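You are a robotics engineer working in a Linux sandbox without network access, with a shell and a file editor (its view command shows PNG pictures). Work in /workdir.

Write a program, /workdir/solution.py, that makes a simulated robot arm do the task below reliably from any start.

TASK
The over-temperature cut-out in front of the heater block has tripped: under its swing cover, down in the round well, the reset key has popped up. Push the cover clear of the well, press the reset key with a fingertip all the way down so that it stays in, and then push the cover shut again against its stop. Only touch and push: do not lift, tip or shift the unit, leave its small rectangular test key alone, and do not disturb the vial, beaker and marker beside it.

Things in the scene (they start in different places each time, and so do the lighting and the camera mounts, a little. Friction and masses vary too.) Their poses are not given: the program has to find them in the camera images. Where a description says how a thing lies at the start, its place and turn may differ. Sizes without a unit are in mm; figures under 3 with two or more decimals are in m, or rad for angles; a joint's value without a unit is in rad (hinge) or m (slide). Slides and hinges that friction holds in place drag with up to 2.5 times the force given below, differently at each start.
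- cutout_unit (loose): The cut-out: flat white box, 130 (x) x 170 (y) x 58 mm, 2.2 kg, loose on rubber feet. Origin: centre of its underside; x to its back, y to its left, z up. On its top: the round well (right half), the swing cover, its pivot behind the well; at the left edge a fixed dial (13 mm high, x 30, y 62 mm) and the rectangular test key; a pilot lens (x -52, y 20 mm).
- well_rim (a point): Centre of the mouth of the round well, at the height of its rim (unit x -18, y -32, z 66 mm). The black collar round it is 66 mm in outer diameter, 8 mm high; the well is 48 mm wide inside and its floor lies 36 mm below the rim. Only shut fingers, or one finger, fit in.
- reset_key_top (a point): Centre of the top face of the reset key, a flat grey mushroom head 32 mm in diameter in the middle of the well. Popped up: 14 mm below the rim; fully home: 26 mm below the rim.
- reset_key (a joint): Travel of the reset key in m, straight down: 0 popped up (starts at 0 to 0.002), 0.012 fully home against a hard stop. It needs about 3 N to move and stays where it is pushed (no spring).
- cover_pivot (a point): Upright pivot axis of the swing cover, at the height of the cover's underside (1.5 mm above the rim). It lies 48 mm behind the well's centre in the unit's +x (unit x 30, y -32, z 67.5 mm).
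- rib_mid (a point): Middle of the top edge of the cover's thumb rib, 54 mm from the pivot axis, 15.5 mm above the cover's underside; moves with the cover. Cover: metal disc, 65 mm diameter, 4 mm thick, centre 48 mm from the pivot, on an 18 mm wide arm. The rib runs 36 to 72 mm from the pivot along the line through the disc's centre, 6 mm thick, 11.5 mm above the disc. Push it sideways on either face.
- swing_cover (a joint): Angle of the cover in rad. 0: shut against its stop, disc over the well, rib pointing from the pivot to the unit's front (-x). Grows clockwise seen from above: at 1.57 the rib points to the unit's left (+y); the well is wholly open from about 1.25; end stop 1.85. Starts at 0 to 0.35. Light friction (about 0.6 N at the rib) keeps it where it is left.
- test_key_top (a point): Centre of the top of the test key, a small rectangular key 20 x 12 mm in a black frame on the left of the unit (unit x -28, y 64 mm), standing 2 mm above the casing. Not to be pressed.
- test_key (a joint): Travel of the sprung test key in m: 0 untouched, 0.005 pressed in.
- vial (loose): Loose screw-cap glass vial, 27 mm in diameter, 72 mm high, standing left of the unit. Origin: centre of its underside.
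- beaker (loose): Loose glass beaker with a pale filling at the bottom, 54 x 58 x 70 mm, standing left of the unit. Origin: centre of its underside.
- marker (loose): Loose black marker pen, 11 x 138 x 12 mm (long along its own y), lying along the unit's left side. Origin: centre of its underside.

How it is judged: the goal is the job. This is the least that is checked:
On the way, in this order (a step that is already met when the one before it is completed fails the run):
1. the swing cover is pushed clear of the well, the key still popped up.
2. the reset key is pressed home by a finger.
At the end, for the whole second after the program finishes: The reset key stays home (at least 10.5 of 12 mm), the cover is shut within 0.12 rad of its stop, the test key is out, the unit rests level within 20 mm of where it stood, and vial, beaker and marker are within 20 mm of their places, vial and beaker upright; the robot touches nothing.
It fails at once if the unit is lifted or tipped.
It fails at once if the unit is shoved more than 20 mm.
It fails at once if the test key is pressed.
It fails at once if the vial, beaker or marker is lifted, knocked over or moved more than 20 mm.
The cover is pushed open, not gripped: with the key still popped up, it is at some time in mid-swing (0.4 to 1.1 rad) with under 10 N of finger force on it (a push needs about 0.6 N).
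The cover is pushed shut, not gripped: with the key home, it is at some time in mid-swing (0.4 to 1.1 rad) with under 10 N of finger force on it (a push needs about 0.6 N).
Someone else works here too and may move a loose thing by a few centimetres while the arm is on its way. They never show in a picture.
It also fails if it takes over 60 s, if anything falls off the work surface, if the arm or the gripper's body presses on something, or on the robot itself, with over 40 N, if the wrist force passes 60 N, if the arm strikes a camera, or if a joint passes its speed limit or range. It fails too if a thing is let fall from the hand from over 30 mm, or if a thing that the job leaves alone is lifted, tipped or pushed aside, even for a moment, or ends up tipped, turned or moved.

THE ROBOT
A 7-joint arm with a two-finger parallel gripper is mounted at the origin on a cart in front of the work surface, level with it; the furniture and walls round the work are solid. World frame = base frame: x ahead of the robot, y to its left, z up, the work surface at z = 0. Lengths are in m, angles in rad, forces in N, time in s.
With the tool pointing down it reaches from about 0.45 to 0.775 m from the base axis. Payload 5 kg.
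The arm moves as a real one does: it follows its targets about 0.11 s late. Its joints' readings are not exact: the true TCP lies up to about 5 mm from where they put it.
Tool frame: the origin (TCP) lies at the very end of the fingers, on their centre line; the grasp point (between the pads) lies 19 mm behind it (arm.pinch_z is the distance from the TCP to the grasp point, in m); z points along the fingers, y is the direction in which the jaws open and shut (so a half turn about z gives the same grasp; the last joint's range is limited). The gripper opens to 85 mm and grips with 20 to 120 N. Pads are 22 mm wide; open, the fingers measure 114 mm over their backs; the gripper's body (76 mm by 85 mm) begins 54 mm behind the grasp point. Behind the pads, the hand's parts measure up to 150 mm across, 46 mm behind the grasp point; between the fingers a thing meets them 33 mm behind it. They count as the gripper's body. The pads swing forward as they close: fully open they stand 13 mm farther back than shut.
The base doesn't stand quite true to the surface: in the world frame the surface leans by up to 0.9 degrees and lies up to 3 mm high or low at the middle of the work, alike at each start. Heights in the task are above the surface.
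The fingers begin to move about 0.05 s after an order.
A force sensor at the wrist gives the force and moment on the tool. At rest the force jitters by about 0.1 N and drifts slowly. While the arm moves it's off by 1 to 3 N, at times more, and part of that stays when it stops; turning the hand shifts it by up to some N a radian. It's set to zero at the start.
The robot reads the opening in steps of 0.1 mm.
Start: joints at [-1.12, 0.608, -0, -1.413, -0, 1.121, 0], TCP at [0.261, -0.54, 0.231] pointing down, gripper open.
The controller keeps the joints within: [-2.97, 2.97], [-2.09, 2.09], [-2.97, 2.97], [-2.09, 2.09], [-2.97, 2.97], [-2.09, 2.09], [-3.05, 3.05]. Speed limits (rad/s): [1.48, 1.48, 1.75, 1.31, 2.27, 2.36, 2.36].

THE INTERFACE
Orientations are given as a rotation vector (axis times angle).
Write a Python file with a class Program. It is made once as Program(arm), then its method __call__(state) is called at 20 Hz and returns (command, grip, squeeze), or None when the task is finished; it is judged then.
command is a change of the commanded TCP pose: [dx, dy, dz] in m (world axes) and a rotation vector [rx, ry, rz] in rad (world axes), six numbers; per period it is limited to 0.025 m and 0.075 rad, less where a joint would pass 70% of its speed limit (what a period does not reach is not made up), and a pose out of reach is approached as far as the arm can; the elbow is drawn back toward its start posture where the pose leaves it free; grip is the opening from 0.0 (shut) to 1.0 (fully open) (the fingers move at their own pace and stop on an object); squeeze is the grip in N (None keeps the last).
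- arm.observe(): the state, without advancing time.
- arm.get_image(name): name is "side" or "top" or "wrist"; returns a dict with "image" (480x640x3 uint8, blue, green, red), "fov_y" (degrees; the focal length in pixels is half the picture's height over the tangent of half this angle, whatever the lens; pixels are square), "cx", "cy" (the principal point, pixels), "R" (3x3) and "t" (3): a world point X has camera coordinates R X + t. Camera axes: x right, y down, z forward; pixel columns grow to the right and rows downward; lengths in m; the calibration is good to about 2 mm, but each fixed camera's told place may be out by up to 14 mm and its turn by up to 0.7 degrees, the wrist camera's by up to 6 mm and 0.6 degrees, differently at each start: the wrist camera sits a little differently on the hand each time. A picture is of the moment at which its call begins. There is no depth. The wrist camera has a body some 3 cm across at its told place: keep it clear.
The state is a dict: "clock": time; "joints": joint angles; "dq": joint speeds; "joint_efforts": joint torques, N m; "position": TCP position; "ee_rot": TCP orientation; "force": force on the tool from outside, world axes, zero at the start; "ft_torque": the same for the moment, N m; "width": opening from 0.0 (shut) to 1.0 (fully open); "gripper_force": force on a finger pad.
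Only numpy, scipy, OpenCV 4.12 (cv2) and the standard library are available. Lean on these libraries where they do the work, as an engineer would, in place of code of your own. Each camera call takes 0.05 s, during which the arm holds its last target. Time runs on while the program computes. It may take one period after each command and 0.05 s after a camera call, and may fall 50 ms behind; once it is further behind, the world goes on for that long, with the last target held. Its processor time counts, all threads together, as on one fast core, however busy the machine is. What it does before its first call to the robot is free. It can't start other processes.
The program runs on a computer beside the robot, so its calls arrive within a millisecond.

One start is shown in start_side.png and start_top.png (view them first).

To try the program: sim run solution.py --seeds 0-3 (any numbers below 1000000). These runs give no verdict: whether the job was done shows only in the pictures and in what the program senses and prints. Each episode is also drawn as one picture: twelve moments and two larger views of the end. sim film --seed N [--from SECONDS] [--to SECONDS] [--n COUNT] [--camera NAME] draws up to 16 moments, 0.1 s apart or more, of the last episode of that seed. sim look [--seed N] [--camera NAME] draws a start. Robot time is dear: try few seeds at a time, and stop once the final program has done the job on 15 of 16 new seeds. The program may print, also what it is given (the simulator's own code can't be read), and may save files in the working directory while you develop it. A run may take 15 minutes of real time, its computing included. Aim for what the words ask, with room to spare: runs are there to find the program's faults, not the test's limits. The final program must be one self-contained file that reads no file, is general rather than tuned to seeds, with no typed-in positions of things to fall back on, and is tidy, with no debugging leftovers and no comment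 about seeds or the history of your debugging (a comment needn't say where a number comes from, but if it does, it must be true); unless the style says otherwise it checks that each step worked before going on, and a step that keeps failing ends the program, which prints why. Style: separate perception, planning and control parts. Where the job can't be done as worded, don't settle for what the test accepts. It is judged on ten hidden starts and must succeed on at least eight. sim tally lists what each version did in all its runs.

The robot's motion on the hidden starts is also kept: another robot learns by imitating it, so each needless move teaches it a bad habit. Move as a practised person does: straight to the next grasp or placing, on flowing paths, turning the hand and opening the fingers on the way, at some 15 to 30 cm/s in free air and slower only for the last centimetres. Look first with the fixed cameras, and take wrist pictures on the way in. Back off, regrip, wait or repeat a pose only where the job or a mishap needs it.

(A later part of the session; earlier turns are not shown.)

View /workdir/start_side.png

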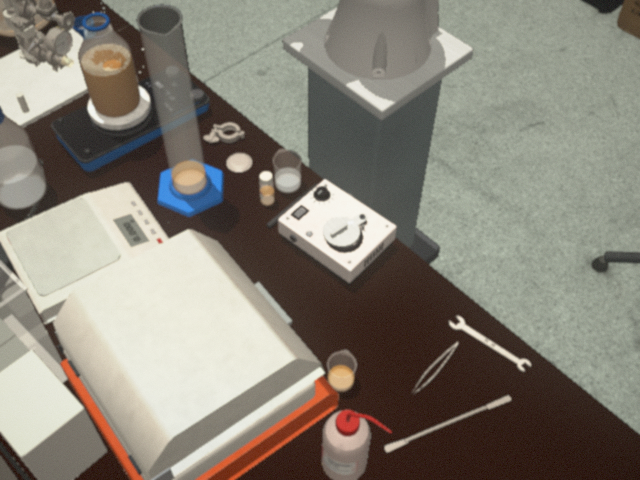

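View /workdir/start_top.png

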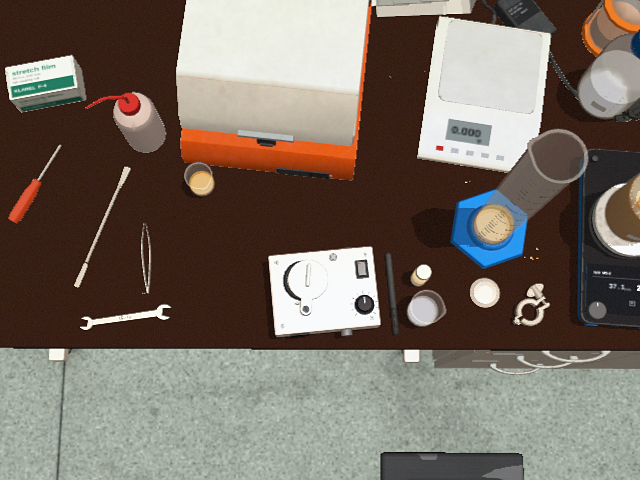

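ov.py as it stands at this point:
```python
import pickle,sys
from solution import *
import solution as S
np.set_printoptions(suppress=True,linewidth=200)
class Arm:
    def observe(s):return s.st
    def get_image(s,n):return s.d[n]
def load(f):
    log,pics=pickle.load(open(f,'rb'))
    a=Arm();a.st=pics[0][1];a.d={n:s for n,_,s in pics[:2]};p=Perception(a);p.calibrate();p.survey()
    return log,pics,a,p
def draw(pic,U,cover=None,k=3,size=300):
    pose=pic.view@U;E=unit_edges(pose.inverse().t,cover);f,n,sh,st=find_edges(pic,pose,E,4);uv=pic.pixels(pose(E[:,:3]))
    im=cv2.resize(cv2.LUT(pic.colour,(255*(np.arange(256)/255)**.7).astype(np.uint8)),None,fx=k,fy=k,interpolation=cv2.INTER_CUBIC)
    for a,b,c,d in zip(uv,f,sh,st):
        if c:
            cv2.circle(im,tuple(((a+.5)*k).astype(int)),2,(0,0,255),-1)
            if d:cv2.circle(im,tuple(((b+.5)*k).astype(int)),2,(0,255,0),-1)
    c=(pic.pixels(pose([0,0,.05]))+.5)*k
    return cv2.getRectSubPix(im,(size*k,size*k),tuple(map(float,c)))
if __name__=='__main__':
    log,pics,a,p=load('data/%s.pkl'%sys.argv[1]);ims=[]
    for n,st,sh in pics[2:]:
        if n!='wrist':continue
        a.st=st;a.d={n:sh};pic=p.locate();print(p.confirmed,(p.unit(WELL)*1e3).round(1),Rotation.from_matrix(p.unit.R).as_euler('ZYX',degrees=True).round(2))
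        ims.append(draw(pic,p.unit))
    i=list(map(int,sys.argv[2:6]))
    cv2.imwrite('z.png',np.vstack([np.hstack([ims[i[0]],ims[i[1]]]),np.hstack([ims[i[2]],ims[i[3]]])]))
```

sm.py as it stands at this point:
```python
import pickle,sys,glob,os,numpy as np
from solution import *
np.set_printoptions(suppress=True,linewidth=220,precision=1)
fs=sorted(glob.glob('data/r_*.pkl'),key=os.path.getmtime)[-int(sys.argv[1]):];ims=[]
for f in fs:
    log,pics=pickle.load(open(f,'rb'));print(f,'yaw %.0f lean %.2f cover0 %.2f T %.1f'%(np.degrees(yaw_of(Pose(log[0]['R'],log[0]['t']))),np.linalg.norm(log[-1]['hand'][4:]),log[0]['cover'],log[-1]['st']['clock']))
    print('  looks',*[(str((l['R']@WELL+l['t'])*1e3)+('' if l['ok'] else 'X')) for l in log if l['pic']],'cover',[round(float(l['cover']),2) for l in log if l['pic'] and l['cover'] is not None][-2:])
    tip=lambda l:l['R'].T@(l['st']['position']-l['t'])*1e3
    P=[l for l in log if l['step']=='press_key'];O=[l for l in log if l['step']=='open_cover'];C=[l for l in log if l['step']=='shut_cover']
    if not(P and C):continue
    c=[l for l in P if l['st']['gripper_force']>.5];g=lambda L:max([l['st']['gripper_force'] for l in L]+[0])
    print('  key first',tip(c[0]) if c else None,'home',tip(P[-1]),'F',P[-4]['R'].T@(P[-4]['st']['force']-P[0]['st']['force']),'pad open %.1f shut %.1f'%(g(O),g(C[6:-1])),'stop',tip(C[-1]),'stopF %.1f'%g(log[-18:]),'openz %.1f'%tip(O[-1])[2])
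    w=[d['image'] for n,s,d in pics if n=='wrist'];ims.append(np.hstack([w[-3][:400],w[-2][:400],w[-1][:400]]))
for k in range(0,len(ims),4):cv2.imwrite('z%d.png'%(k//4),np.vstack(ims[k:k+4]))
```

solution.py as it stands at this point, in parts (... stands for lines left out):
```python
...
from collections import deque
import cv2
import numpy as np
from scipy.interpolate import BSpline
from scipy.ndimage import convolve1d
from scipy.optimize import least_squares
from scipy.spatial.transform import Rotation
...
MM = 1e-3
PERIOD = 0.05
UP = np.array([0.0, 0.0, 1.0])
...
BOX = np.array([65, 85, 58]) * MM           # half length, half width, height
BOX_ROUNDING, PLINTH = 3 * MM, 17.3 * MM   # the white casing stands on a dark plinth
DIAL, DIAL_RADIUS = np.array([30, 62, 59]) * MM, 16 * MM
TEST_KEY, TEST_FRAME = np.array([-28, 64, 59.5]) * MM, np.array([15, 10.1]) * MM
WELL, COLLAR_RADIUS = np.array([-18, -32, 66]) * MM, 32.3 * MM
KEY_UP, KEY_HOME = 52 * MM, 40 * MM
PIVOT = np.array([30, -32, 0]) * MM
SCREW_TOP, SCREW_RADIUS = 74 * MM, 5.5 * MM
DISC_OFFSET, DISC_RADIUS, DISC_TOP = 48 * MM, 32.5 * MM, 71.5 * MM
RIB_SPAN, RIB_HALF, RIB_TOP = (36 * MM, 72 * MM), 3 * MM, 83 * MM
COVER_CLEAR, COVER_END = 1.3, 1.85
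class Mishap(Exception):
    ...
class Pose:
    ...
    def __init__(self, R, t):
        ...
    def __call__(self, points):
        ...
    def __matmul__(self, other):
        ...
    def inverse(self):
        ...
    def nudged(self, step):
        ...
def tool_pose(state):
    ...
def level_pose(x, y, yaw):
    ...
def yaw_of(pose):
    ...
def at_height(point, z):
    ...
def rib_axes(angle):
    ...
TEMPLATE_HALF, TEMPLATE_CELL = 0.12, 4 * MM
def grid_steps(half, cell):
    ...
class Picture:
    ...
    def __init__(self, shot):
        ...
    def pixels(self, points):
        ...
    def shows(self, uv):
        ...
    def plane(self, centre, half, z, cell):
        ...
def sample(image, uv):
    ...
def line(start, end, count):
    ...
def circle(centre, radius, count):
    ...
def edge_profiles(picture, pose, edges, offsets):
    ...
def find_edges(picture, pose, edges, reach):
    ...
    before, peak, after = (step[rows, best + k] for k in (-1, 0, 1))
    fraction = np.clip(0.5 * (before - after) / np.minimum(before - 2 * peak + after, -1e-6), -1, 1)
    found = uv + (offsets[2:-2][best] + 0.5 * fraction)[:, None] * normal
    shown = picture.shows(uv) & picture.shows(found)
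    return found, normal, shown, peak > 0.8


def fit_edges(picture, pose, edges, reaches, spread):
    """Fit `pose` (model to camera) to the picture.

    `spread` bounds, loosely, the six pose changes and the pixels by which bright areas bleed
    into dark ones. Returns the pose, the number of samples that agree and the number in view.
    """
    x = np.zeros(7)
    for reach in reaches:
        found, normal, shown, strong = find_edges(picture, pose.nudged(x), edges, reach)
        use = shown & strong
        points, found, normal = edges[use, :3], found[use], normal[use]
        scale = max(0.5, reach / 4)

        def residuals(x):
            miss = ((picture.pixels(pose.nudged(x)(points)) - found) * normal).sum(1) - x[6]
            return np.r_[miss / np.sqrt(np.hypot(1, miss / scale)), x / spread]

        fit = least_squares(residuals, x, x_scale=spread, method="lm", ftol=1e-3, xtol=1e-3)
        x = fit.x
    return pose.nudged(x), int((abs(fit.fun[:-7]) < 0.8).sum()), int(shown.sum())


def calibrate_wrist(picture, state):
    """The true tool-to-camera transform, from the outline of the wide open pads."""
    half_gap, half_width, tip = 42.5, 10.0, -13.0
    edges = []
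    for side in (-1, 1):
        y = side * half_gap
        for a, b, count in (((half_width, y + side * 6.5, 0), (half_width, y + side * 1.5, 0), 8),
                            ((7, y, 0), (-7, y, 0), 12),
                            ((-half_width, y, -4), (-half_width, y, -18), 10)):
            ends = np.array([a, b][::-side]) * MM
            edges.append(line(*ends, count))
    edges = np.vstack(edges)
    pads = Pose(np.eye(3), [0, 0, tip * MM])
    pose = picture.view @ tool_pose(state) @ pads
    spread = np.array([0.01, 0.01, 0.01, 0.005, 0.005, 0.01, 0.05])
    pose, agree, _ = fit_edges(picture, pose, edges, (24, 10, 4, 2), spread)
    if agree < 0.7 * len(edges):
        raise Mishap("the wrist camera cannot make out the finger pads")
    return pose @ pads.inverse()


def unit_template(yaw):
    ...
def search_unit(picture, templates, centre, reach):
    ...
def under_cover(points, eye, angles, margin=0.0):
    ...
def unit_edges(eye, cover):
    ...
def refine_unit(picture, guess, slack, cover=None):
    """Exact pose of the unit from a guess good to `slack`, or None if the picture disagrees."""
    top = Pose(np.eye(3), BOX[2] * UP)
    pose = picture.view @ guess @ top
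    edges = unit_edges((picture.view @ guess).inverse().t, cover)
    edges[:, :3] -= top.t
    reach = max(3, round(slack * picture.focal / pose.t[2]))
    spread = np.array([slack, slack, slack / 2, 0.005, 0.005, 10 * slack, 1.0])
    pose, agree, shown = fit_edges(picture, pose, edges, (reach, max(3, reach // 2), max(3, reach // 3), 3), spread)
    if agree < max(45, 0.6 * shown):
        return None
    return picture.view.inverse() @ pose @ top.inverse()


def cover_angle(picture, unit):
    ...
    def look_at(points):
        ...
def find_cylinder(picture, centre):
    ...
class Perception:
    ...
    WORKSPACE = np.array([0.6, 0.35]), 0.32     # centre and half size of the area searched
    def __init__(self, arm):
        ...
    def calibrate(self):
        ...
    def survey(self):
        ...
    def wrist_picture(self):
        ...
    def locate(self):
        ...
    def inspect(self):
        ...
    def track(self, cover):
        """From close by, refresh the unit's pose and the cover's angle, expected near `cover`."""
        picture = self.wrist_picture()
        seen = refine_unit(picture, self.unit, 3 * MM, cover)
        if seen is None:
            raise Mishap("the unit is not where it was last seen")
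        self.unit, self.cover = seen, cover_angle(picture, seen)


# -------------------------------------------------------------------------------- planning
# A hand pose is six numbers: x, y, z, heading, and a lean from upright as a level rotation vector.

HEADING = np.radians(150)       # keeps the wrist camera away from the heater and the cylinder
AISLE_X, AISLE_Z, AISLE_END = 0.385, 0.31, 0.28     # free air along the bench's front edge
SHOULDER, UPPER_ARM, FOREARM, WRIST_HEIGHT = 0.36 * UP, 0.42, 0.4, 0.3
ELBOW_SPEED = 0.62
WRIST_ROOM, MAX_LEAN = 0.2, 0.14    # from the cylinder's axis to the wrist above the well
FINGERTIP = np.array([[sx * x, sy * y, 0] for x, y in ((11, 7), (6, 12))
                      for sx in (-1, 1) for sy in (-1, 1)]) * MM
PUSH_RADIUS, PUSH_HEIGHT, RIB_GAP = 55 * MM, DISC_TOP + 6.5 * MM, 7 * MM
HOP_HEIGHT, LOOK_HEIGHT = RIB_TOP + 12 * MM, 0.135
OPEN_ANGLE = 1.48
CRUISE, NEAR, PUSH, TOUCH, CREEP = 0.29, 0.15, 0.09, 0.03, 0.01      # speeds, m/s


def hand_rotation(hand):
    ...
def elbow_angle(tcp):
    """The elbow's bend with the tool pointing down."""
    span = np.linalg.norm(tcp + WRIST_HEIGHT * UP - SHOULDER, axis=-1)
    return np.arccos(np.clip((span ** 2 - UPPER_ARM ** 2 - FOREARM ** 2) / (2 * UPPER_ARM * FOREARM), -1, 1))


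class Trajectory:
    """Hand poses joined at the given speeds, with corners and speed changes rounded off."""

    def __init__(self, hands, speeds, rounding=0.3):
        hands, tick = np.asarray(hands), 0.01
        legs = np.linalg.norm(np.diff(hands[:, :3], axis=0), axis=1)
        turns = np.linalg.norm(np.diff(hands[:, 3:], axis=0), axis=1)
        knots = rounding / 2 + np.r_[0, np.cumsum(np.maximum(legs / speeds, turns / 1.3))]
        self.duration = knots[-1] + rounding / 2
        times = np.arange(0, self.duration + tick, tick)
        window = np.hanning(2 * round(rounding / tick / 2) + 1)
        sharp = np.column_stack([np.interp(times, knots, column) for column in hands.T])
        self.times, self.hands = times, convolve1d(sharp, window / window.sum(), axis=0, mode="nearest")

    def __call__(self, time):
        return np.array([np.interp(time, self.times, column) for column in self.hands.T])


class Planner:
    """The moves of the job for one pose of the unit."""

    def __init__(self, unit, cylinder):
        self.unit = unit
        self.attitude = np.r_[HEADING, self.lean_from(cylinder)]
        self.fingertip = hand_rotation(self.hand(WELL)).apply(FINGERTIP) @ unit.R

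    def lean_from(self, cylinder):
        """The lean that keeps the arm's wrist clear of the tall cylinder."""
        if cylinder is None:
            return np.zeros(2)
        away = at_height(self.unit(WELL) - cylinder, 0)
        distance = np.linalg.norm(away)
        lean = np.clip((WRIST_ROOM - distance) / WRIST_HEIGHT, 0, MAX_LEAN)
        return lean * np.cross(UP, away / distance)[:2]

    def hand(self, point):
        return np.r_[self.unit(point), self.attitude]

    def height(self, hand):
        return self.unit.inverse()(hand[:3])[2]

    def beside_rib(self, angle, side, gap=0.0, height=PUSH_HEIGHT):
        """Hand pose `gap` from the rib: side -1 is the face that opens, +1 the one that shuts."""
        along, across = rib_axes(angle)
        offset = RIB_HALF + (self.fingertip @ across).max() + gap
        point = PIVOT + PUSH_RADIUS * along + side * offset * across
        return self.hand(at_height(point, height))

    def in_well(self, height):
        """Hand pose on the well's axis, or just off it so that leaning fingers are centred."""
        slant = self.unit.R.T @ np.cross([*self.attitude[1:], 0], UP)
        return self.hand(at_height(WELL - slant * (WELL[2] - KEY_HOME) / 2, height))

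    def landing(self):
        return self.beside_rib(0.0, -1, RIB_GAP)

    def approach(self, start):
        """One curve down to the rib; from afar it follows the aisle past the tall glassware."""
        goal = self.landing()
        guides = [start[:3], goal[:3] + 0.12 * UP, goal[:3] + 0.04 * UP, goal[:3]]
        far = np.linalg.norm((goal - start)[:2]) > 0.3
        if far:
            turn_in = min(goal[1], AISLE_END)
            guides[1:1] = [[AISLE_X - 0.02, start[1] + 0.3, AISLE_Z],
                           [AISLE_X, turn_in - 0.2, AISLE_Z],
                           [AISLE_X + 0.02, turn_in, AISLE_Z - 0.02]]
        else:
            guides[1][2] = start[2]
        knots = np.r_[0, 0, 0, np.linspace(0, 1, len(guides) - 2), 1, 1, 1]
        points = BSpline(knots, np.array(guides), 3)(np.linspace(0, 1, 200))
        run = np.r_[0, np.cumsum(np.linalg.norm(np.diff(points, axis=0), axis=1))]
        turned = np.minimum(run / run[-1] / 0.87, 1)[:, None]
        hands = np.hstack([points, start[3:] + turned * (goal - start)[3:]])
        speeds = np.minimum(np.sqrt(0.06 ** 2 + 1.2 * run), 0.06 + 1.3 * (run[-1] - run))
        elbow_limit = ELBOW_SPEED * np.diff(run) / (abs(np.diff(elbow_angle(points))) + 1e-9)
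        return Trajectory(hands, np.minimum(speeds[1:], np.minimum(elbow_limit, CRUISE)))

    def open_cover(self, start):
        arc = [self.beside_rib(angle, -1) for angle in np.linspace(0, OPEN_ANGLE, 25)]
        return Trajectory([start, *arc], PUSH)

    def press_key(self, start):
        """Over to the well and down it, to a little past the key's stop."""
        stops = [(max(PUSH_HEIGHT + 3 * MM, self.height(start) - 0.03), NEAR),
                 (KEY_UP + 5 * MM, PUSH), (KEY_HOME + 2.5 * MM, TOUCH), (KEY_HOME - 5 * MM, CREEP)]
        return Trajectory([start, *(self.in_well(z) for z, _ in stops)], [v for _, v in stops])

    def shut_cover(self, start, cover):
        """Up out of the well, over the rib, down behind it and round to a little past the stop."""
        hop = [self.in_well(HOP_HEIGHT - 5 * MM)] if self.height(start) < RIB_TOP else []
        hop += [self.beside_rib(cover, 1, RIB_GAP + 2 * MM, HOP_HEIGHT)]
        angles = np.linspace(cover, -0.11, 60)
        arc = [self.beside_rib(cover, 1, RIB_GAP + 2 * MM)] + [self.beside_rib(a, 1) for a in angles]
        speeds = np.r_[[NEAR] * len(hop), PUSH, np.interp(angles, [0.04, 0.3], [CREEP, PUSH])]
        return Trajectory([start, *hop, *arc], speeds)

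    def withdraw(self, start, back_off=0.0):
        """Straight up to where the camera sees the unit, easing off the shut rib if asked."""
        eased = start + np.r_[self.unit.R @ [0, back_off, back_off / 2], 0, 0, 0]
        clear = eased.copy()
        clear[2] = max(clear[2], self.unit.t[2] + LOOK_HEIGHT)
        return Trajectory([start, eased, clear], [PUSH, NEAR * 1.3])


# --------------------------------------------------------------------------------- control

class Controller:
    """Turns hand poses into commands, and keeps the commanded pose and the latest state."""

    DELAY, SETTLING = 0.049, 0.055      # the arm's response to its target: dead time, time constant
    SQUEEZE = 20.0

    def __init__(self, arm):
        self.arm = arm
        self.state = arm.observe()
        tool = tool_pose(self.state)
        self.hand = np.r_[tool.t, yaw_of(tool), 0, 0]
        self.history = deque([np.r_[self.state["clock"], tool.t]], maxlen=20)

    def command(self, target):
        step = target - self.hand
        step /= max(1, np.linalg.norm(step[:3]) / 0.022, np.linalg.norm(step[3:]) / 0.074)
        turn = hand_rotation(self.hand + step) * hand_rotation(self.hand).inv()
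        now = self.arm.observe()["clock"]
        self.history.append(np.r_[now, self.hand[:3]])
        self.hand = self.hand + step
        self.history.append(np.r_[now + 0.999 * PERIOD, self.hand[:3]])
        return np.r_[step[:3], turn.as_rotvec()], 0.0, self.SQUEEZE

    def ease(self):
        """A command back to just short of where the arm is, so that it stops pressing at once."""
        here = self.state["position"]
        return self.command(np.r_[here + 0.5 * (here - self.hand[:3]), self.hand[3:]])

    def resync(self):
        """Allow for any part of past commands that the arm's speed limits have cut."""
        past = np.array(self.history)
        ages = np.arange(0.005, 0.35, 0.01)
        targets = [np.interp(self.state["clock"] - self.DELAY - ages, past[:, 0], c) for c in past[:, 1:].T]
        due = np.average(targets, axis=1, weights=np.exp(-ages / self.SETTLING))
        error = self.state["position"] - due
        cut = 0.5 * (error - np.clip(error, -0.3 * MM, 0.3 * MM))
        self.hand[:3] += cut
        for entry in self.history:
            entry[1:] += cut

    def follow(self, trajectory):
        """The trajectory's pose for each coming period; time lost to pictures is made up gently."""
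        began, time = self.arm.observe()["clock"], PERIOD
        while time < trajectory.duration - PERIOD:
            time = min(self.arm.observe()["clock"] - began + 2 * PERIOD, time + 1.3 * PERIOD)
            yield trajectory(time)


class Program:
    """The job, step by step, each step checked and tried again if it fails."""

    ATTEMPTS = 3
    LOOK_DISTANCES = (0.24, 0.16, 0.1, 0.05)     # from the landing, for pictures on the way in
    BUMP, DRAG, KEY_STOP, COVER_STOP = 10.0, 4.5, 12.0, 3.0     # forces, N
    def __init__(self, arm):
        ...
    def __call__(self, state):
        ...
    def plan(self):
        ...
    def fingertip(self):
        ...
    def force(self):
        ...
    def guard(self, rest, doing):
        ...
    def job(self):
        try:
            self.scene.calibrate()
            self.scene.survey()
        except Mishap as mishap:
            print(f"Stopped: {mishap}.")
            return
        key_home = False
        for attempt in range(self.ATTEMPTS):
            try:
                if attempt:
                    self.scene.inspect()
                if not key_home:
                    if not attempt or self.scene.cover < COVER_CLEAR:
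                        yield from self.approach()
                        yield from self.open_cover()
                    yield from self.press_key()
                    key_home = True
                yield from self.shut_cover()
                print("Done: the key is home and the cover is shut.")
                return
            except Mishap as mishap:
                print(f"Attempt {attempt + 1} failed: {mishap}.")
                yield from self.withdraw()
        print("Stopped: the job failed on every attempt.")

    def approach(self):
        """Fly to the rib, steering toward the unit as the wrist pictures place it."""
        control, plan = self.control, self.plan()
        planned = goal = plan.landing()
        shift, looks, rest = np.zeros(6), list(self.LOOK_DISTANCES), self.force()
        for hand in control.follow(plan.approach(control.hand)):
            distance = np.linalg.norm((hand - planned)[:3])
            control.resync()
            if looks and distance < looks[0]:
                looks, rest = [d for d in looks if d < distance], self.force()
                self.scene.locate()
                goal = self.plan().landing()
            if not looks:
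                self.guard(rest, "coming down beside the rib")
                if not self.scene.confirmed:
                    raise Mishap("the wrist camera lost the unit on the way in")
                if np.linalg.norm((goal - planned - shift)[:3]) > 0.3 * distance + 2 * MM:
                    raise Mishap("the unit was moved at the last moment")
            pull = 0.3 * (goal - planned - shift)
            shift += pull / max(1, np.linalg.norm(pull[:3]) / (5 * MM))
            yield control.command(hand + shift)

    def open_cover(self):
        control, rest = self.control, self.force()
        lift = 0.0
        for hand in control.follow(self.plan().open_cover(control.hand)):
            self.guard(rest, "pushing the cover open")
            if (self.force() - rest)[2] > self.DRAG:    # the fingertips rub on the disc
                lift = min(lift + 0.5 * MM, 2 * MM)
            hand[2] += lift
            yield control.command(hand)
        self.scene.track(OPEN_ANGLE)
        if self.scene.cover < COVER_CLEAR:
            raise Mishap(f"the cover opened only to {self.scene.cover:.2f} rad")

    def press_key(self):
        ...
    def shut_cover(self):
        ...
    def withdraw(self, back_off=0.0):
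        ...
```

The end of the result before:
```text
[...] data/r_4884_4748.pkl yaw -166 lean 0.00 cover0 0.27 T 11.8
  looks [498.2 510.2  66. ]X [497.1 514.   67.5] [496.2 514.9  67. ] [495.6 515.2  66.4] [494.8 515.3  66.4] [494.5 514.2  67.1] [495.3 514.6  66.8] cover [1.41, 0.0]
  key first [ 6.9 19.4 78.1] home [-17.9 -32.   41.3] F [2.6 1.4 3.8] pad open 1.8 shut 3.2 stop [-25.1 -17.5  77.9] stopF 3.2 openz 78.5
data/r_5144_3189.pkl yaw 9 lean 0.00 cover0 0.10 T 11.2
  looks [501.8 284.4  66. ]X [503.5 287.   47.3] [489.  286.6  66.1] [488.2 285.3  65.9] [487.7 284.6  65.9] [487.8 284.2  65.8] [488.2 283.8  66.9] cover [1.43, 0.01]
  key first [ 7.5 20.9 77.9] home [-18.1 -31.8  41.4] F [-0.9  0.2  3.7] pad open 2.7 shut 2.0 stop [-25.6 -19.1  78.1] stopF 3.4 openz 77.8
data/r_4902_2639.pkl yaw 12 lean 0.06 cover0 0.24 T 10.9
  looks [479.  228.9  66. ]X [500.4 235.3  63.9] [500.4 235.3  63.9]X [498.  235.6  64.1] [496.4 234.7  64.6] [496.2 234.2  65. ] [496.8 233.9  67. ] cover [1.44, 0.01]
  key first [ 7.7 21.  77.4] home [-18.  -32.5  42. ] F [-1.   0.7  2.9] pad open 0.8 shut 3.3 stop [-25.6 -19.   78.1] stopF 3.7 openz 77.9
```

```bash
cd /workdir; python3 - <<'E'
s=open('solution.py').read()
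def R(a,b):
    global s
    assert s.count(a)==1,a
    s=s.replace(a,b)
R("42.5, 10.0, -13.0","42.9, 10.0, -13.0     # mm, as the rounded pads appear in outline")
R('''def fit_edges(picture, pose, edges, reaches, spread):''','''def fit_edges(picture, pose, edges, stages):''')
R('''    `spread` bounds, loosely, the six pose changes and the pixels by which bright areas bleed
    into dark ones. Returns the pose, the number of samples that agree and the number in view.''','''    Each stage is a search reach in pixels and the expected spread of the seven unknowns: the
    six pose changes and the pixels by which bright areas bleed into dark ones.
    Returns the pose, the number of samples that agree with it and the number in view.''')
R("for reach in reaches:","for reach, spread in stages:")
R("(24, 10, 4, 2), spread)","[(reach, spread) for reach in (24, 10, 4, 2)])")
R('''    spread = np.array([slack, slack, slack / 2, 0.005, 0.005, 10 * slack, 1.0])
    pose, agree, shown = fit_edges(picture, pose, edges, (reach, max(3, reach // 2), max(3, reach // 3), 3), spread)
    if agree < max(45, 0.6 * shown):
        return None
    return picture.view.inverse() @ pose @ top.inverse()
''','''    on_bench = np.array([slack, slack, 0.3 * MM, 0.001, 0.001, 10 * slack, 0.05])
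    free = np.array([slack, slack, 5 * MM, 0.005, 0.005, 10 * slack, 0.5])
    stages = [(reach, on_bench), (max(5, reach // 2), on_bench), (5, free), (3, free)]
    pose, agree, shown = fit_edges(picture, pose, edges, stages)
    unit = picture.view.inverse() @ pose @ top.inverse()
    return unit if agree >= max(45, 0.6 * shown) and abs(unit.t[2]) < 0.03 else None
''')
open('solution.py','w').write(s)
E
cat > rp.py <<'E'
from ov import *
import glob,os
fe=S.fit_edges;last=[]
def spy(*a):
    r=fe(*a);last[:]=r[1:];return r
S.fit_edges=spy
for f in sorted(glob.glob('data/r_*.pkl'),key=os.path.getmtime)[-int(sys.argv[1]):]:
    log,pics,a,p=load(f);w=[x for x in pics if x[0]=='wrist'][1:];L=[l for l in log if l['pic']][1:];o=['top %d/%d'%tuple(last)]
    for (_,st,sh),l in zip(w,L):
        a.st=st;a.d={'wrist':sh}
        try:
            if l['step']=='press_key':p.track(OPEN_ANGLE)
            elif l['step']=='approach':p.locate()
            else:p.inspect()
        except Mishap:p.confirmed=False
        o.append((str((p.unit(WELL)*1e3).round(1)) if p.confirmed else 'X')+'%d/%d'%tuple(last))
    print(f[5:-4],*o,round(p.cover,2))
E
python3 rp.py 13
cat solution.py > exp.py; cat >> exp.py <<'E'

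_B=Program
class Program(_B):
    def job(s):
        yield from _B.job(s)
        c=s.control
        def go(pts,v):
            for h in c.follow(Trajectory([c.hand,*pts],v)): yield c.command(h)
        p=s.plan()
        for head in (None,yaw_of(s.scene.unit)+np.pi-.1):
          if head: p.attitude[0]=head
          for z in (81,79.5,78,76.5,75,73.5):
            yield from go([p.hand([-25,-9,z+0]*np.array(MM))],.08)
            for _ in range(4): yield c.command(c.hand)
            r=s.force()
            for h in c.follow(Trajectory([c.hand,p.hand(np.array([-25,-26,z])*MM)],.012)):
                if c.state['gripper_force']>1.5 or np.linalg.norm(s.force()-r)>3.5:break
                yield c.command(h)
            print(z,(s.fingertip()*1e3).round(1),(s.force()-r).round(1))
            yield c.ease()
        yield from go([p.hand(np.array([-25,-9,75])*MM)],.08)
        r=s.force()
        for h in c.follow(Trajectory([c.hand,p.hand(np.array([-25,-9,68])*MM)],.005)):
            if np.linalg.norm(s.force()-r)>3:break
            yield c.command(h)
        print('disc',s.fingertip()*1e3)
        yield from s.withdraw()
E
sim run exp.py --seeds 9
```

```text
r_5026_4189 top 159/170 [494.  459.3  68.7]126/141 [492.9 460.3  66.3]90/109 [492.  459.   66.8]134/141 [491.1 458.2  66.9]114/127 [490.9 456.5  68.2]115/127 [491.7 457.2  68.6]139/152 [491.9 457.4  68.4]126/134 0.0
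r_5457_3281 top 170/170 X29/30 [542.5 281.7  68.2]171/179 [541.9 282.   67.7]147/154 [541.3 281.9  67.3]137/148 [540.7 282.1  67.1]134/140 [541.5 281.3  67.8]118/127 0.02
r_5131_3310 top 161/170 [511.9 383.1  67.7]127/138 [510.2 384.2  67.9]90/96 [509.8 384.4  67.8]112/115 [509.5 384.3  67.3]105/110 [509.8 383.4  67.4]124/124 [510.4 383.4  67.6]113/120 0.0
r_5018_4186 top 159/170 [494.1 459.4  68.5]127/141 [492.6 460.5  67.5]94/111 [492.  459.   66.8]132/140 [491.2 458.2  66.9]117/127 [491.  456.7  68.2]124/127 [491.8 457.3  68.3]117/125 0.0
r_5242_3429 top 142/170 [515.4 314.7  68.3]130/138 [514.5 315.6  68. ]164/172 [514.  315.8  67.6]148/156 [513.5 315.8  67.3]140/151 [512.8 316.   67.3]130/136 [513.7 315.2  67.9]118/128 0.03
r_4986_4293 top 144/170 [520.1 466.1  68.5]161/172 [519.4 466.1  67.4]136/146 [519.2 466.1  67.1]149/164 [518.8 465.8  67.2]151/160 [518.8 464.7  68.3]116/126 [519.6 465.   67.8]147/150 0.0
r_4961_3168 top 163/170 [512.8 281.7  67.6]142/144 [512.  282.3  67.3]174/188 [511.2 282.4  67. ]170/180 [510.8 282.2  66.9]170/173 [509.9 281.9  67.3]101/120 [511.  281.4  67.6]135/139 0.03
r_5099_3689 top 145/170 [513.3 346.2  69.5]119/137 [513.1 346.5  67.9]169/170 [512.2 345.4  66.9]155/163 [511.4 345.   66.7]149/157 [510.6 344.5  66.6]112/123 [511.6 344.3  68.1]134/141 0.03
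r_5513_2522 top 159/170 [542.9 220.3  66.2]114/117 [541.7 220.9  66.8]181/189 [541.5 221.3  66.4]179/186 [541.2 221.5  66.3]167/178 [540.1 221.9  66.9]113/136 [541.2 220.9  67.3]125/136 0.04
r_5400_2537 top 167/170 [532.1 218.5  67.6]86/88 [531.1 219.2  67.3]169/177 [530.7 219.3  66.8]159/168 [530.3 219.2  66.6]140/154 [529.7 219.4  66.8]118/142 [530.6 218.6  67.3]120/130 0.04
r_4884_4748 top 150/170 [496.7 514.5  68.7]161/170 [495.6 515.2  68.2]161/171 [494.9 515.5  67.7]155/157 [494.1 515.6  67.6]128/143 [493.8 514.5  68.4]121/132 [494.7 514.9  68.1]129/134 0.0
r_5144_3189 top 167/170 [490.9 287.4  66.9]89/95 [488.4 287.   67.4]174/181 [487.5 285.6  67.2]161/166 [487.1 284.9  67.1]147/159 [487.1 284.4  67.1]132/138 [487.5 284.1  68.2]117/128 0.02
r_4902_2639 top 168/170 [499.3 235.6  67.3]70/93 X101/188 [497.3 236.   65.3]170/180 [495.6 235.   65.9]155/171 [495.4 234.6  66.3]132/140 [496.1 234.3  68.2]121/131 0.02
seed 9: ran (37.2 s)
  peaks (forces smoothed over 0.04 s; joint_speed as a share of its limit): {'wrist_N': 28.07, 'joint_speed': 0.55}
  printed:
    Done: the key is home and the cover is shut.
    81 [-25.1 -20.7  80.9] [ 0.2  4.3 -1.5]
    79.5 [-25.1 -20.   79.5] [-0.1  5.6 -1.2]
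    78 [-25.1 -19.5  78. ] [ 0.   4.1 -0.4]
    76.5 [-25.1 -19.4  76.5] [-0.3  5.7 -0.4]
    75 [-25.1 -18.3  75. ] [-0.3  2.   3.1]
    73.5 [-25.1 -17.7  73.4] [-0.3  4.5 -0.9]
    81 [-25.1 -23.6  81. ] [ 0.3  4.8 -0.5]
    79.5 [-25.1 -23.6  79.5] [ 0.3  6.2 -0.1]
    78 [-25.1 -23.2  77.9] [ 0.1  2.9 -1.1]
    76.5 [-25.1 -23.2  76.4] [-0.1  3.   0. ]
    75 [-25.1 -18.8  74.9] [ 0.2  5.4 -1.7]
    73.5 [-25.1 -18.2  73.4] [ 0.   5.2 -1.6]
    disc [-25.11648082  -8.8618203   70.78648736]
seed 9 drawn, picture: /workdir/pics/film_31_9.png
1 run
```

```bash
cd /workdir; python3 - <<'E'
s=open('solution.py').read()
def R(a,b):
    global s
    assert s.count(a)==1,a
    s=s.replace(a,b)
R("((11, 7), (6, 12))","((9, 5.8), (10.5, 3))")
R("PUSH_RADIUS, PUSH_HEIGHT, RIB_GAP = 55 * MM, DISC_TOP + 6.5 * MM, 7 * MM","PUSH_HEIGHT = RIB_TOP - 4.5 * MM    # the pads meet the rib, the fingers' wider backs pass over it\nPUSH_RADIUS, RIB_GAP = 55 * MM, 8 * MM")
R("# the fingertips rub on the disc","# the fingers' backs rub on the rib")
R("KEY_HOME + 2.5 * MM","KEY_HOME + 3 * MM")
open('solution.py','w').write(s)
E
python3 ov.py r_4902_2639 0 1 2 3
```

View /workdir/z.png

```text
True [499.3 235.6  67.3] [12.04 -0.1  -0.09]
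False [499.3 235.6  67.3] [12.04 -0.1  -0.09]
True [497.3 236.   65.3] [12.09 -0.43  0.23]
True [495.6 235.   65.9] [11.74 -0.68  0.43]
True [495.5 234.6  66.4] [11.86 -0.38  0.64]
True [496.  234.3  68.3] [11.82 -0.48  0.5 ]
```

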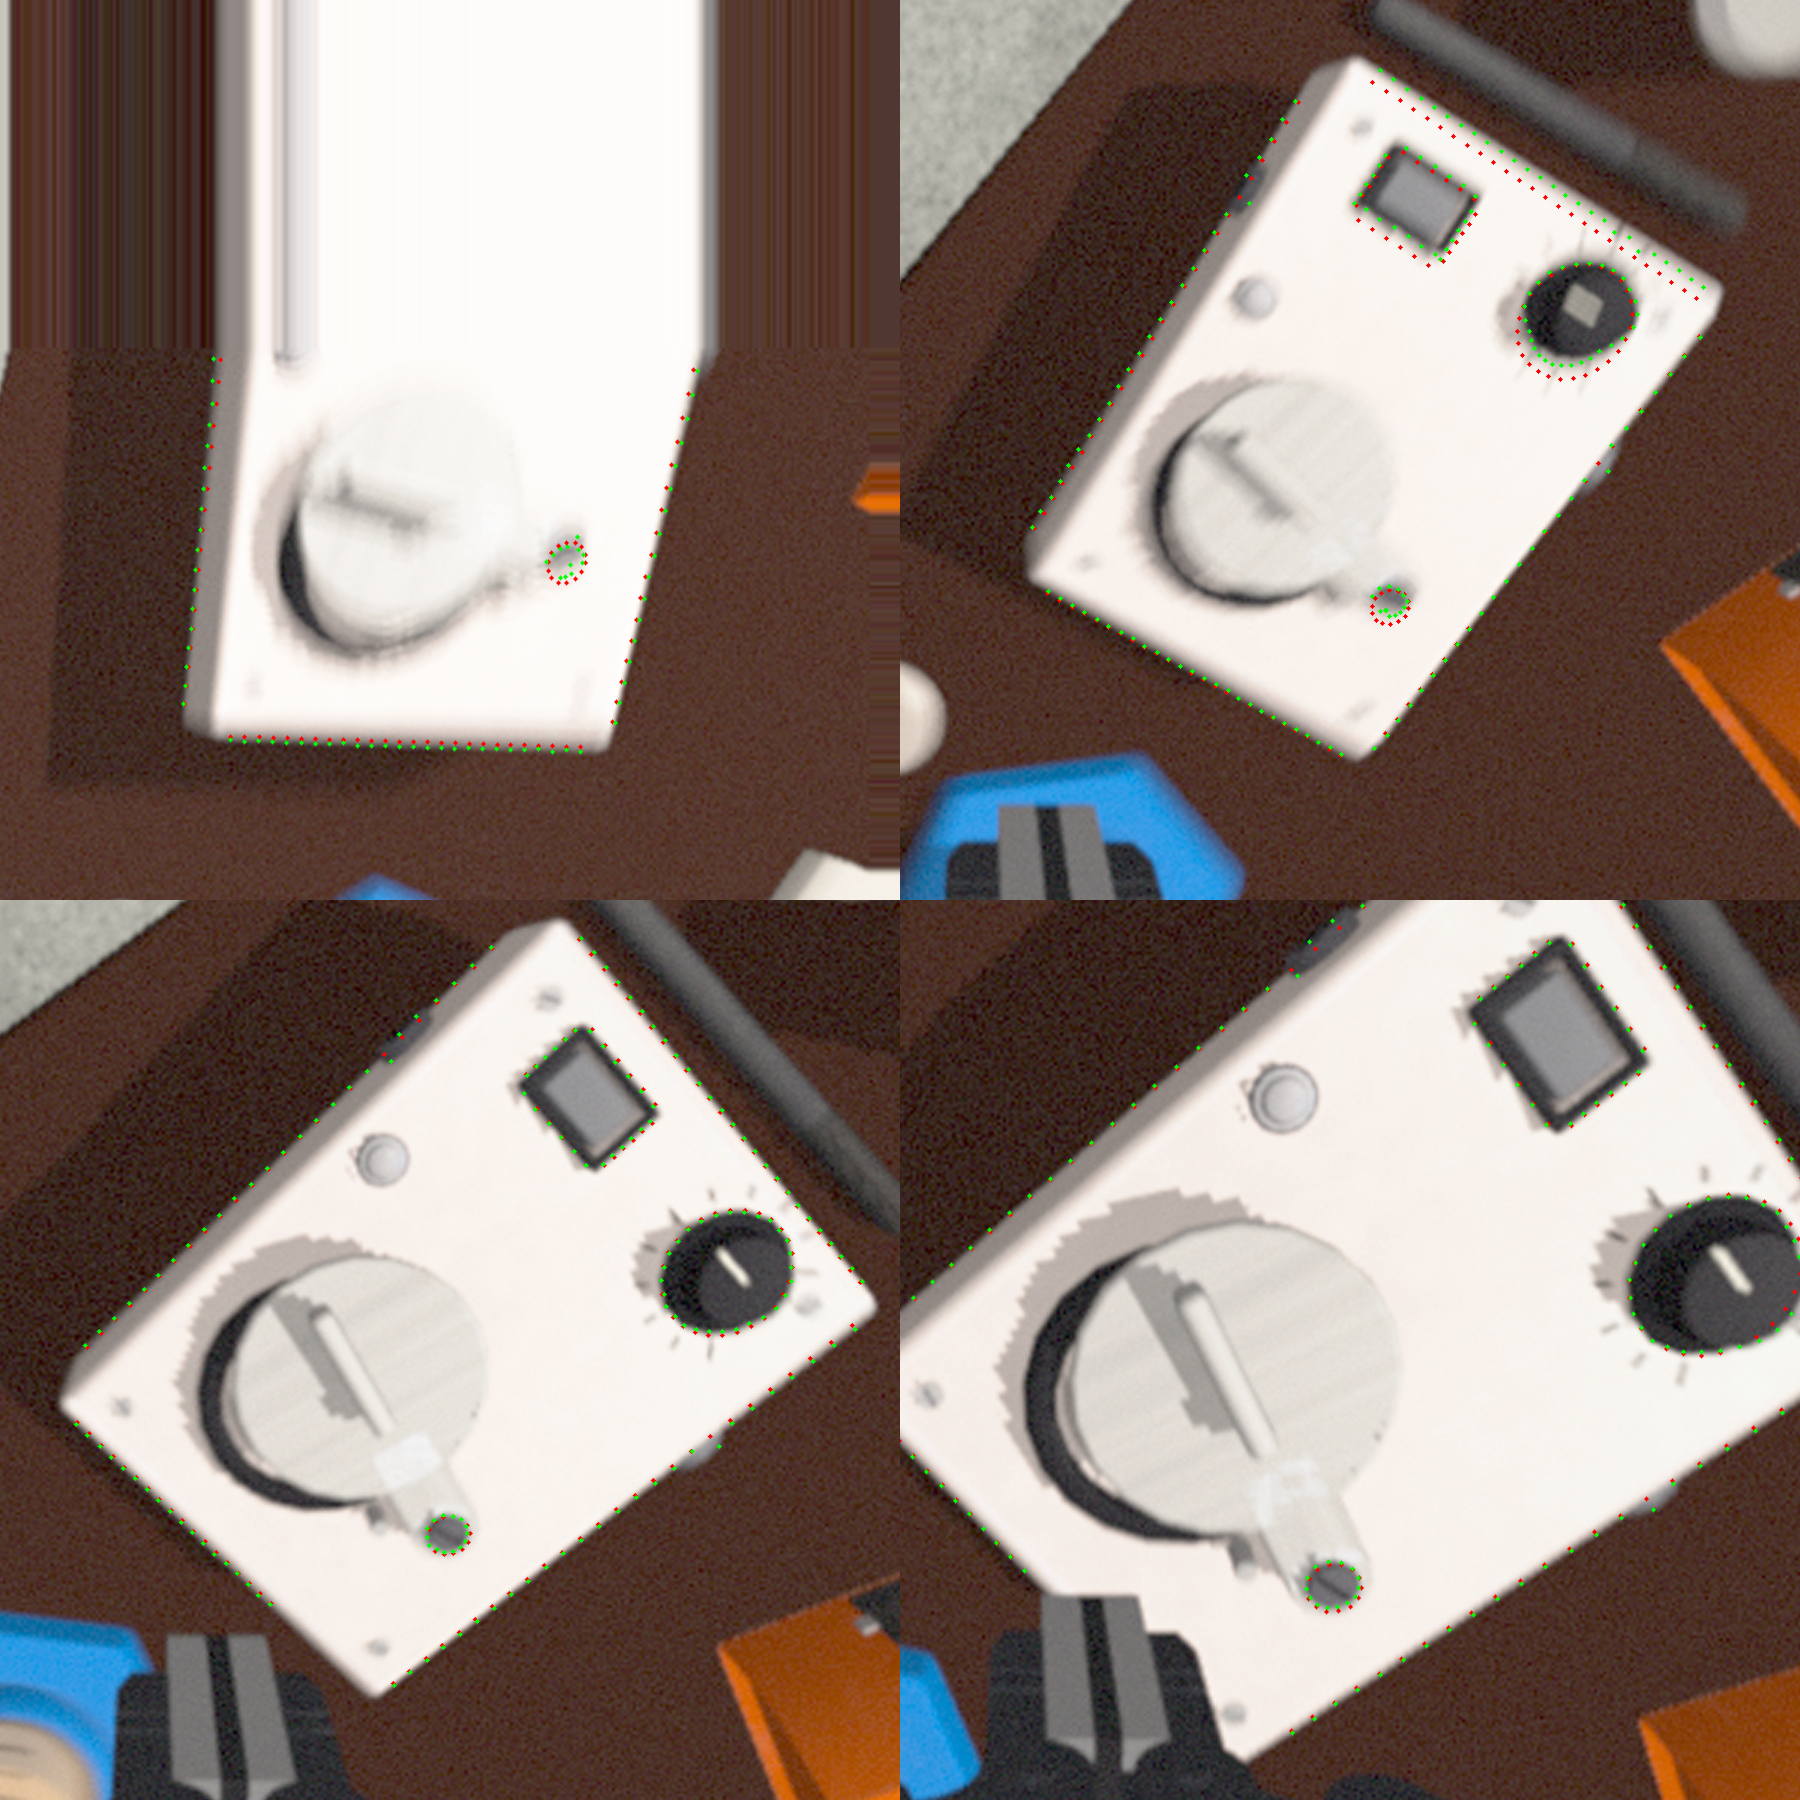

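```bash
cd /workdir; python3 - <<'E'
s=open('solution.py').read()
def R(a,b):
    global s
    assert s.count(a)==1,a
    s=s.replace(a,b)
R("(0.24, 0.16, 0.1, 0.05)     #","(0.22, 0.14, 0.075, 0.035)      #") if "(0.24, 0.16, 0.1, 0.05)     #" in s else R("(0.24, 0.16, 0.1, 0.05)","(0.22, 0.14, 0.075, 0.035)")
R('''                goal = self.plan().landing()
''','''                goal = self.plan().landing()
                if not self.scene.confirmed and distance > 0.022:
                    looks = [0.8 * distance] + looks
''')
R('''        try:
            self.scene.calibrate()
            self.scene.survey()
        except Mishap as mishap:
            print(f"Stopped: {mishap}.")
            return
        key_home = False
        for attempt in range(self.ATTEMPTS):
            try:
                if attempt:
                    self.scene.inspect()
                if not key_home:
                    if not attempt or self.scene.cover < COVER_CLEAR:
''','''        key_home = False
        for attempt in range(self.ATTEMPTS):
            try:
                if self.scene.unit is None:
                    self.scene.calibrate()
                    self.scene.survey()
                else:
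                    self.scene.inspect()
                if not key_home:
                    if not self.scene.confirmed or self.scene.cover < COVER_CLEAR:
''')
R('''                yield from self.withdraw()
        print("Stopped: the job failed on every attempt.")''','''                if self.scene.unit is not None:
                    yield self.control.ease()
                    yield from self.withdraw()
        print("Stopped: the job is not done, for the reasons above.")''')
open('solution.py','w').write(s)
E
cat solution.py dbg_tail.py > inj.py; cat >> inj.py <<'E'

_P=Program
class Program(_P):
    def __init__(s,arm):
        super().__init__(arm); sc=s.scene; sv,lo=sc.survey,sc.locate; s.n=0; s.mode=None
        def survey():
            sv(); y=sc.unit.t[1]; s.mode='early' if y<.3 else 'late' if y<.4 else 'short'; print(s.mode)
            if s.mode!='short': sc.unit=sc.unit.nudged([.02,.03,0,0,0,.2])
            else: globals()['OPEN_ANGLE']=1.0
        def locate():
            s.n+=1
            if s.mode=='late' and s.n<4: sc.confirmed=True; return
            if s.n>4: globals()['OPEN_ANGLE']=1.48
            return lo()
        sc.survey,sc.locate=survey,locate
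E
sim run inj.py --seeds 10,6,2 | grep -v drawn;  python3 sm.py 3; python3 rob.py 12
```

```text
seed 10: ran (12.55 s)
  peaks (forces smoothed over 0.04 s; joint_speed as a share of its limit): {'wrist_N': 16.57, 'joint_speed': 0.48}
  printed:
    early
    Done: the key is home and the cover is shut.
    file r_5536_2871
seed 6: ran (13.5 s)
  peaks (forces smoothed over 0.04 s; joint_speed as a share of its limit): {'wrist_N': 23.5, 'joint_speed': 0.48}
  printed:
    late
    Attempt 1 failed: the unit was moved at the last moment.
    Done: the key is home and the cover is shut.
    file r_5361_3770
seed 2: ran (15.7 s)
  peaks (forces smoothed over 0.04 s; joint_speed as a share of its limit): {'wrist_N': 25.98, 'joint_speed': 0.54}
  printed:
    short
    Attempt 1 failed: the cover opened only to 0.93 rad.
    Done: the key is home and the cover is shut.
    file r_5017_4186
3 run
data/r_5536_2871.pkl yaw 23 lean 0.14 cover0 0.01 T 11.1
  looks [549.5 250.6  66. ]X [531.2 219.   67.7] [530.8 219.2  67.1] [530.6 219.1  66.9] [530.3 219.1  66.7] [529.8 219.3  66.8] [530.6 218.6  67.4] cover [1.47, 0.04]
  key first [10.5 20.4 78.3] home [-18.  -33.7  40.7] F [-0.3  1.1  4.1] pad open 1.2 shut 1.5 stop [-25.2 -20.3  78.5] stopF 3.2 openz 78.4
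data/r_5361_3770.pkl yaw 26 lean 0.00 cover0 0.01 T 12.1
  looks [533.9 340.3  66. ]X [513.4 316.   67. ] [513.6 315.9  67. ] [513.4 315.6  67.2] [512.9 316.   67.3] [513.7 315.1  67.9] cover [1.44, 0.01]
  key first [10.5 20.3 78.2] home [-18.2 -31.9  40. ] F [-2.1  0.7  4.9] pad open 0.6 shut 1.0 stop [-25.1 -19.1  78.4] stopF 2.8 openz 78.3
data/r_5017_4186.pkl yaw -154 lean 0.00 cover0 0.30 T 14.2
  looks [504.  455.3  66. ]X [492.5 459.6  69.5] [492.  459.6  67. ] [491.4 458.7  67. ] [491.  458.2  66.8] [491.  456.9  68. ] [491.6 457.3  68.1] [491.6 457.5  68. ] [491.3 457.9  67.2] [491.2 456.4  68.4] [491.8 457.3  68.4] cover [1.44, 0.0]
  key first [ 9.8 19.3 77.6] home [-17.9 -32.   39.8] F [4.  1.7 8.4] pad open 0.8 shut 1.1 stop [-24.4 -16.8  78.4] stopF 2.9 openz 78.5
data/r_4986_4293.pkl 0 approach 0.6 True [-0.5  0.5  1.4] 0.12 0.12
data/r_4986_4293.pkl 1 approach 0.6 True [-0.6  0.3  1.4] 0.12 0.12
data/r_4986_4293.pkl 3 approach 0.6 True [-0.6  0.2  1.4] 0.12 0.12
data/r_4986_4293.pkl 4 press_key 0.6 True [-0.7  0.2  1.4] 1.4849999999999999 1.4849999999999999
data/r_4986_4293.pkl 5 job 0.6 True [-0.6  0.2  1.3] 0.0 0.0
data/r_4986_4293.pkl 0 approach 1.3 True [-0.5  0.4  1.4] 0.12 0.12
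data/r_4986_4293.pkl 2 approach 1.3 True [-0.6  0.2  1.4] 0.12 0.12
data/r_4986_4293.pkl 4 press_key 1.3 True [-0.7  0.2  1.4] 1.4849999999999999 1.4849999999999999
data/r_4986_4293.pkl 4 press_key 0.9 True [-0.7  0.2  1.3] 1.4849999999999999 1.4849999999999999
data/r_4961_3168.pkl 0 approach 0.6 True [-0.3  0.6  1.3] 0.3 0.3
data/r_4961_3168.pkl 2 approach 0.6 True [-0.6  0.3  1.3] 0.3 0.3
data/r_4961_3168.pkl 3 approach 0.6 True [-0.7  0.3  1.3] 0.3 0.3
data/r_4961_3168.pkl 4 press_key 0.6 True [-0.7  0.3  1.5] 1.44 1.44
data/r_4961_3168.pkl 5 job 0.6 True [-0.7  0.3  1.3] 0.03 0.03
data/r_4961_3168.pkl 4 press_key 0.9 True [-0.7  0.3  1.5] 1.44 1.44
data/r_5099_3689.pkl 0 approach 0.6 True [-0.5  0.6  1.4] 0.045 0.045
data/r_5099_3689.pkl 1 approach 0.6 True [-0.6  0.4  1.3] 0.045 0.045
data/r_5513_2522.pkl 0 approach 0.6 True [-0.4  0.8  1.2] 0.3 0.3
data/r_5513_2522.pkl 1 approach 0.6 True [-0.6  0.7  1.2] 0.3 0.3
data/r_5400_2537.pkl 0 approach 0.6 True [-0.3  0.8  1.3] 0.015 0.015
data/r_5400_2537.pkl 1 approach 0.6 True [-0.6  0.7  1.3] 0.015 0.015
data/r_5400_2537.pkl 2 approach 0.6 True [-0.7  0.5  1.3] 0.015 0.015
data/r_5400_2537.pkl 3 approach 0.6 True [-0.7  0.5  1.2] 0.015 0.015
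data/r_5400_2537.pkl 4 press_key 0.6 True [-0.7  0.5  1.2] 1.425 1.425
data/r_5400_2537.pkl 5 job 0.6 True [-0.7  0.5  1.2] 0.03 0.045
data/r_5400_2537.pkl 1 approach 1.3 True [-0.5  0.7  1.2] 0.015 0.015
data/r_5400_2537.pkl 2 approach 1.3 True [-0.7  0.5  1.4] 0.015 0.015
data/r_5400_2537.pkl 3 approach 1.3 True [-0.7  0.5  1.4] 0.015 0.015
data/r_5400_2537.pkl 4 press_key 1.3 True [-0.7  0.5  1.2] 1.425 1.425
data/r_5400_2537.pkl 5 job 1.3 True [-0.7  0.5  1.4] 0.045 0.045
data/r_5400_2537.pkl 5 job 0.9 True [-0.7  0.5  1.2] 0.045 0.045
data/r_4884_4748.pkl 2 approach 1.3 True [-0.7  0.3  1.4] 0.27 0.27
data/r_5144_3189.pkl 0 approach 0.6 True [-12.6   0.4  19.7] 0.105 0.105
data/r_5144_3189.pkl 0 approach 1.3 True [-12.5   0.4  19.5] 0.105 0.105
data/r_5144_3189.pkl 0 approach 0.9 True [-12.6   0.4  19.7] 0.105 0.105
data/r_4902_2639.pkl 0 approach 0.6 True [-1.1  0.1  3.6] 0.24 0.24
data/r_4902_2639.pkl 2 approach 0.6 True [-0.7  0.4  1.3] 0.24 0.24
data/r_4902_2639.pkl 3 approach 0.6 True [-0.8  0.4  1.3] 0.24 0.24
data/r_4902_2639.pkl 4 press_key 0.6 True [-0.8  0.4  1.3] 1.44 1.44
data/r_4902_2639.pkl 5 job 0.6 True [-0.8  0.4  1.3] 0.015 0.015
data/r_4902_2639.pkl 0 approach 1.3 True [-0.7  0.3  2.4] 0.24 0.24
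data/r_4902_2639.pkl 3 approach 1.3 True [-0.8  0.4  1.3] 0.24 0.24
data/r_4902_2639.pkl 4 press_key 1.3 True [-0.8  0.4  1.3] 1.44 1.44
data/r_4902_2639.pkl 0 approach 0.9 True [-1.   0.4  3.3] 0.24 0.24
data/r_4902_2639.pkl 4 press_key 0.9 True [-0.8  0.4  1.2] 1.44 1.44
data/r_5361_3770.pkl 3 press_key 0.6 True [ 0.4 -0.3 -0.1] 0.03 1.44
data/r_5361_3770.pkl 4 job 0.6 True [-0.7  0.8 -0.5] 1.44 0.015
data/r_5361_3770.pkl 3 press_key 1.3 True [ 0.4 -0.3 -0.2] 0.03 1.44
data/r_5361_3770.pkl 4 job 1.3 True [-0.7  0.8 -0.5] 1.44 0.015
data/r_5361_3770.pkl 3 press_key 0.9 True [ 0.4 -0.3 -0.2] 0.03 1.44
data/r_5361_3770.pkl 4 job 0.9 True [-0.7  0.8 -0.6] 1.47 0.015
data/r_5017_4186.pkl 8 press_key 0.6 True [ 0.1  1.5 -0.8] 0.975 1.44
data/r_5017_4186.pkl 9 job 0.6 True [-0.6 -0.9 -0.1] 1.44 0.0
data/r_5017_4186.pkl 8 press_key 1.3 True [ 0.1  1.5 -0.9] 0.975 1.44
data/r_5017_4186.pkl 9 job 1.3 True [-0.6 -0.9 -0.1] 1.44 0.0
data/r_5017_4186.pkl 8 press_key 0.9 True [ 0.1  1.5 -0.9] 0.975 1.44
data/r_5017_4186.pkl 9 job 0.9 True [-0.6 -0.9 -0.2] 1.44 0.0
222 57 [0.06934553 0.07448548 0.12257787]
```

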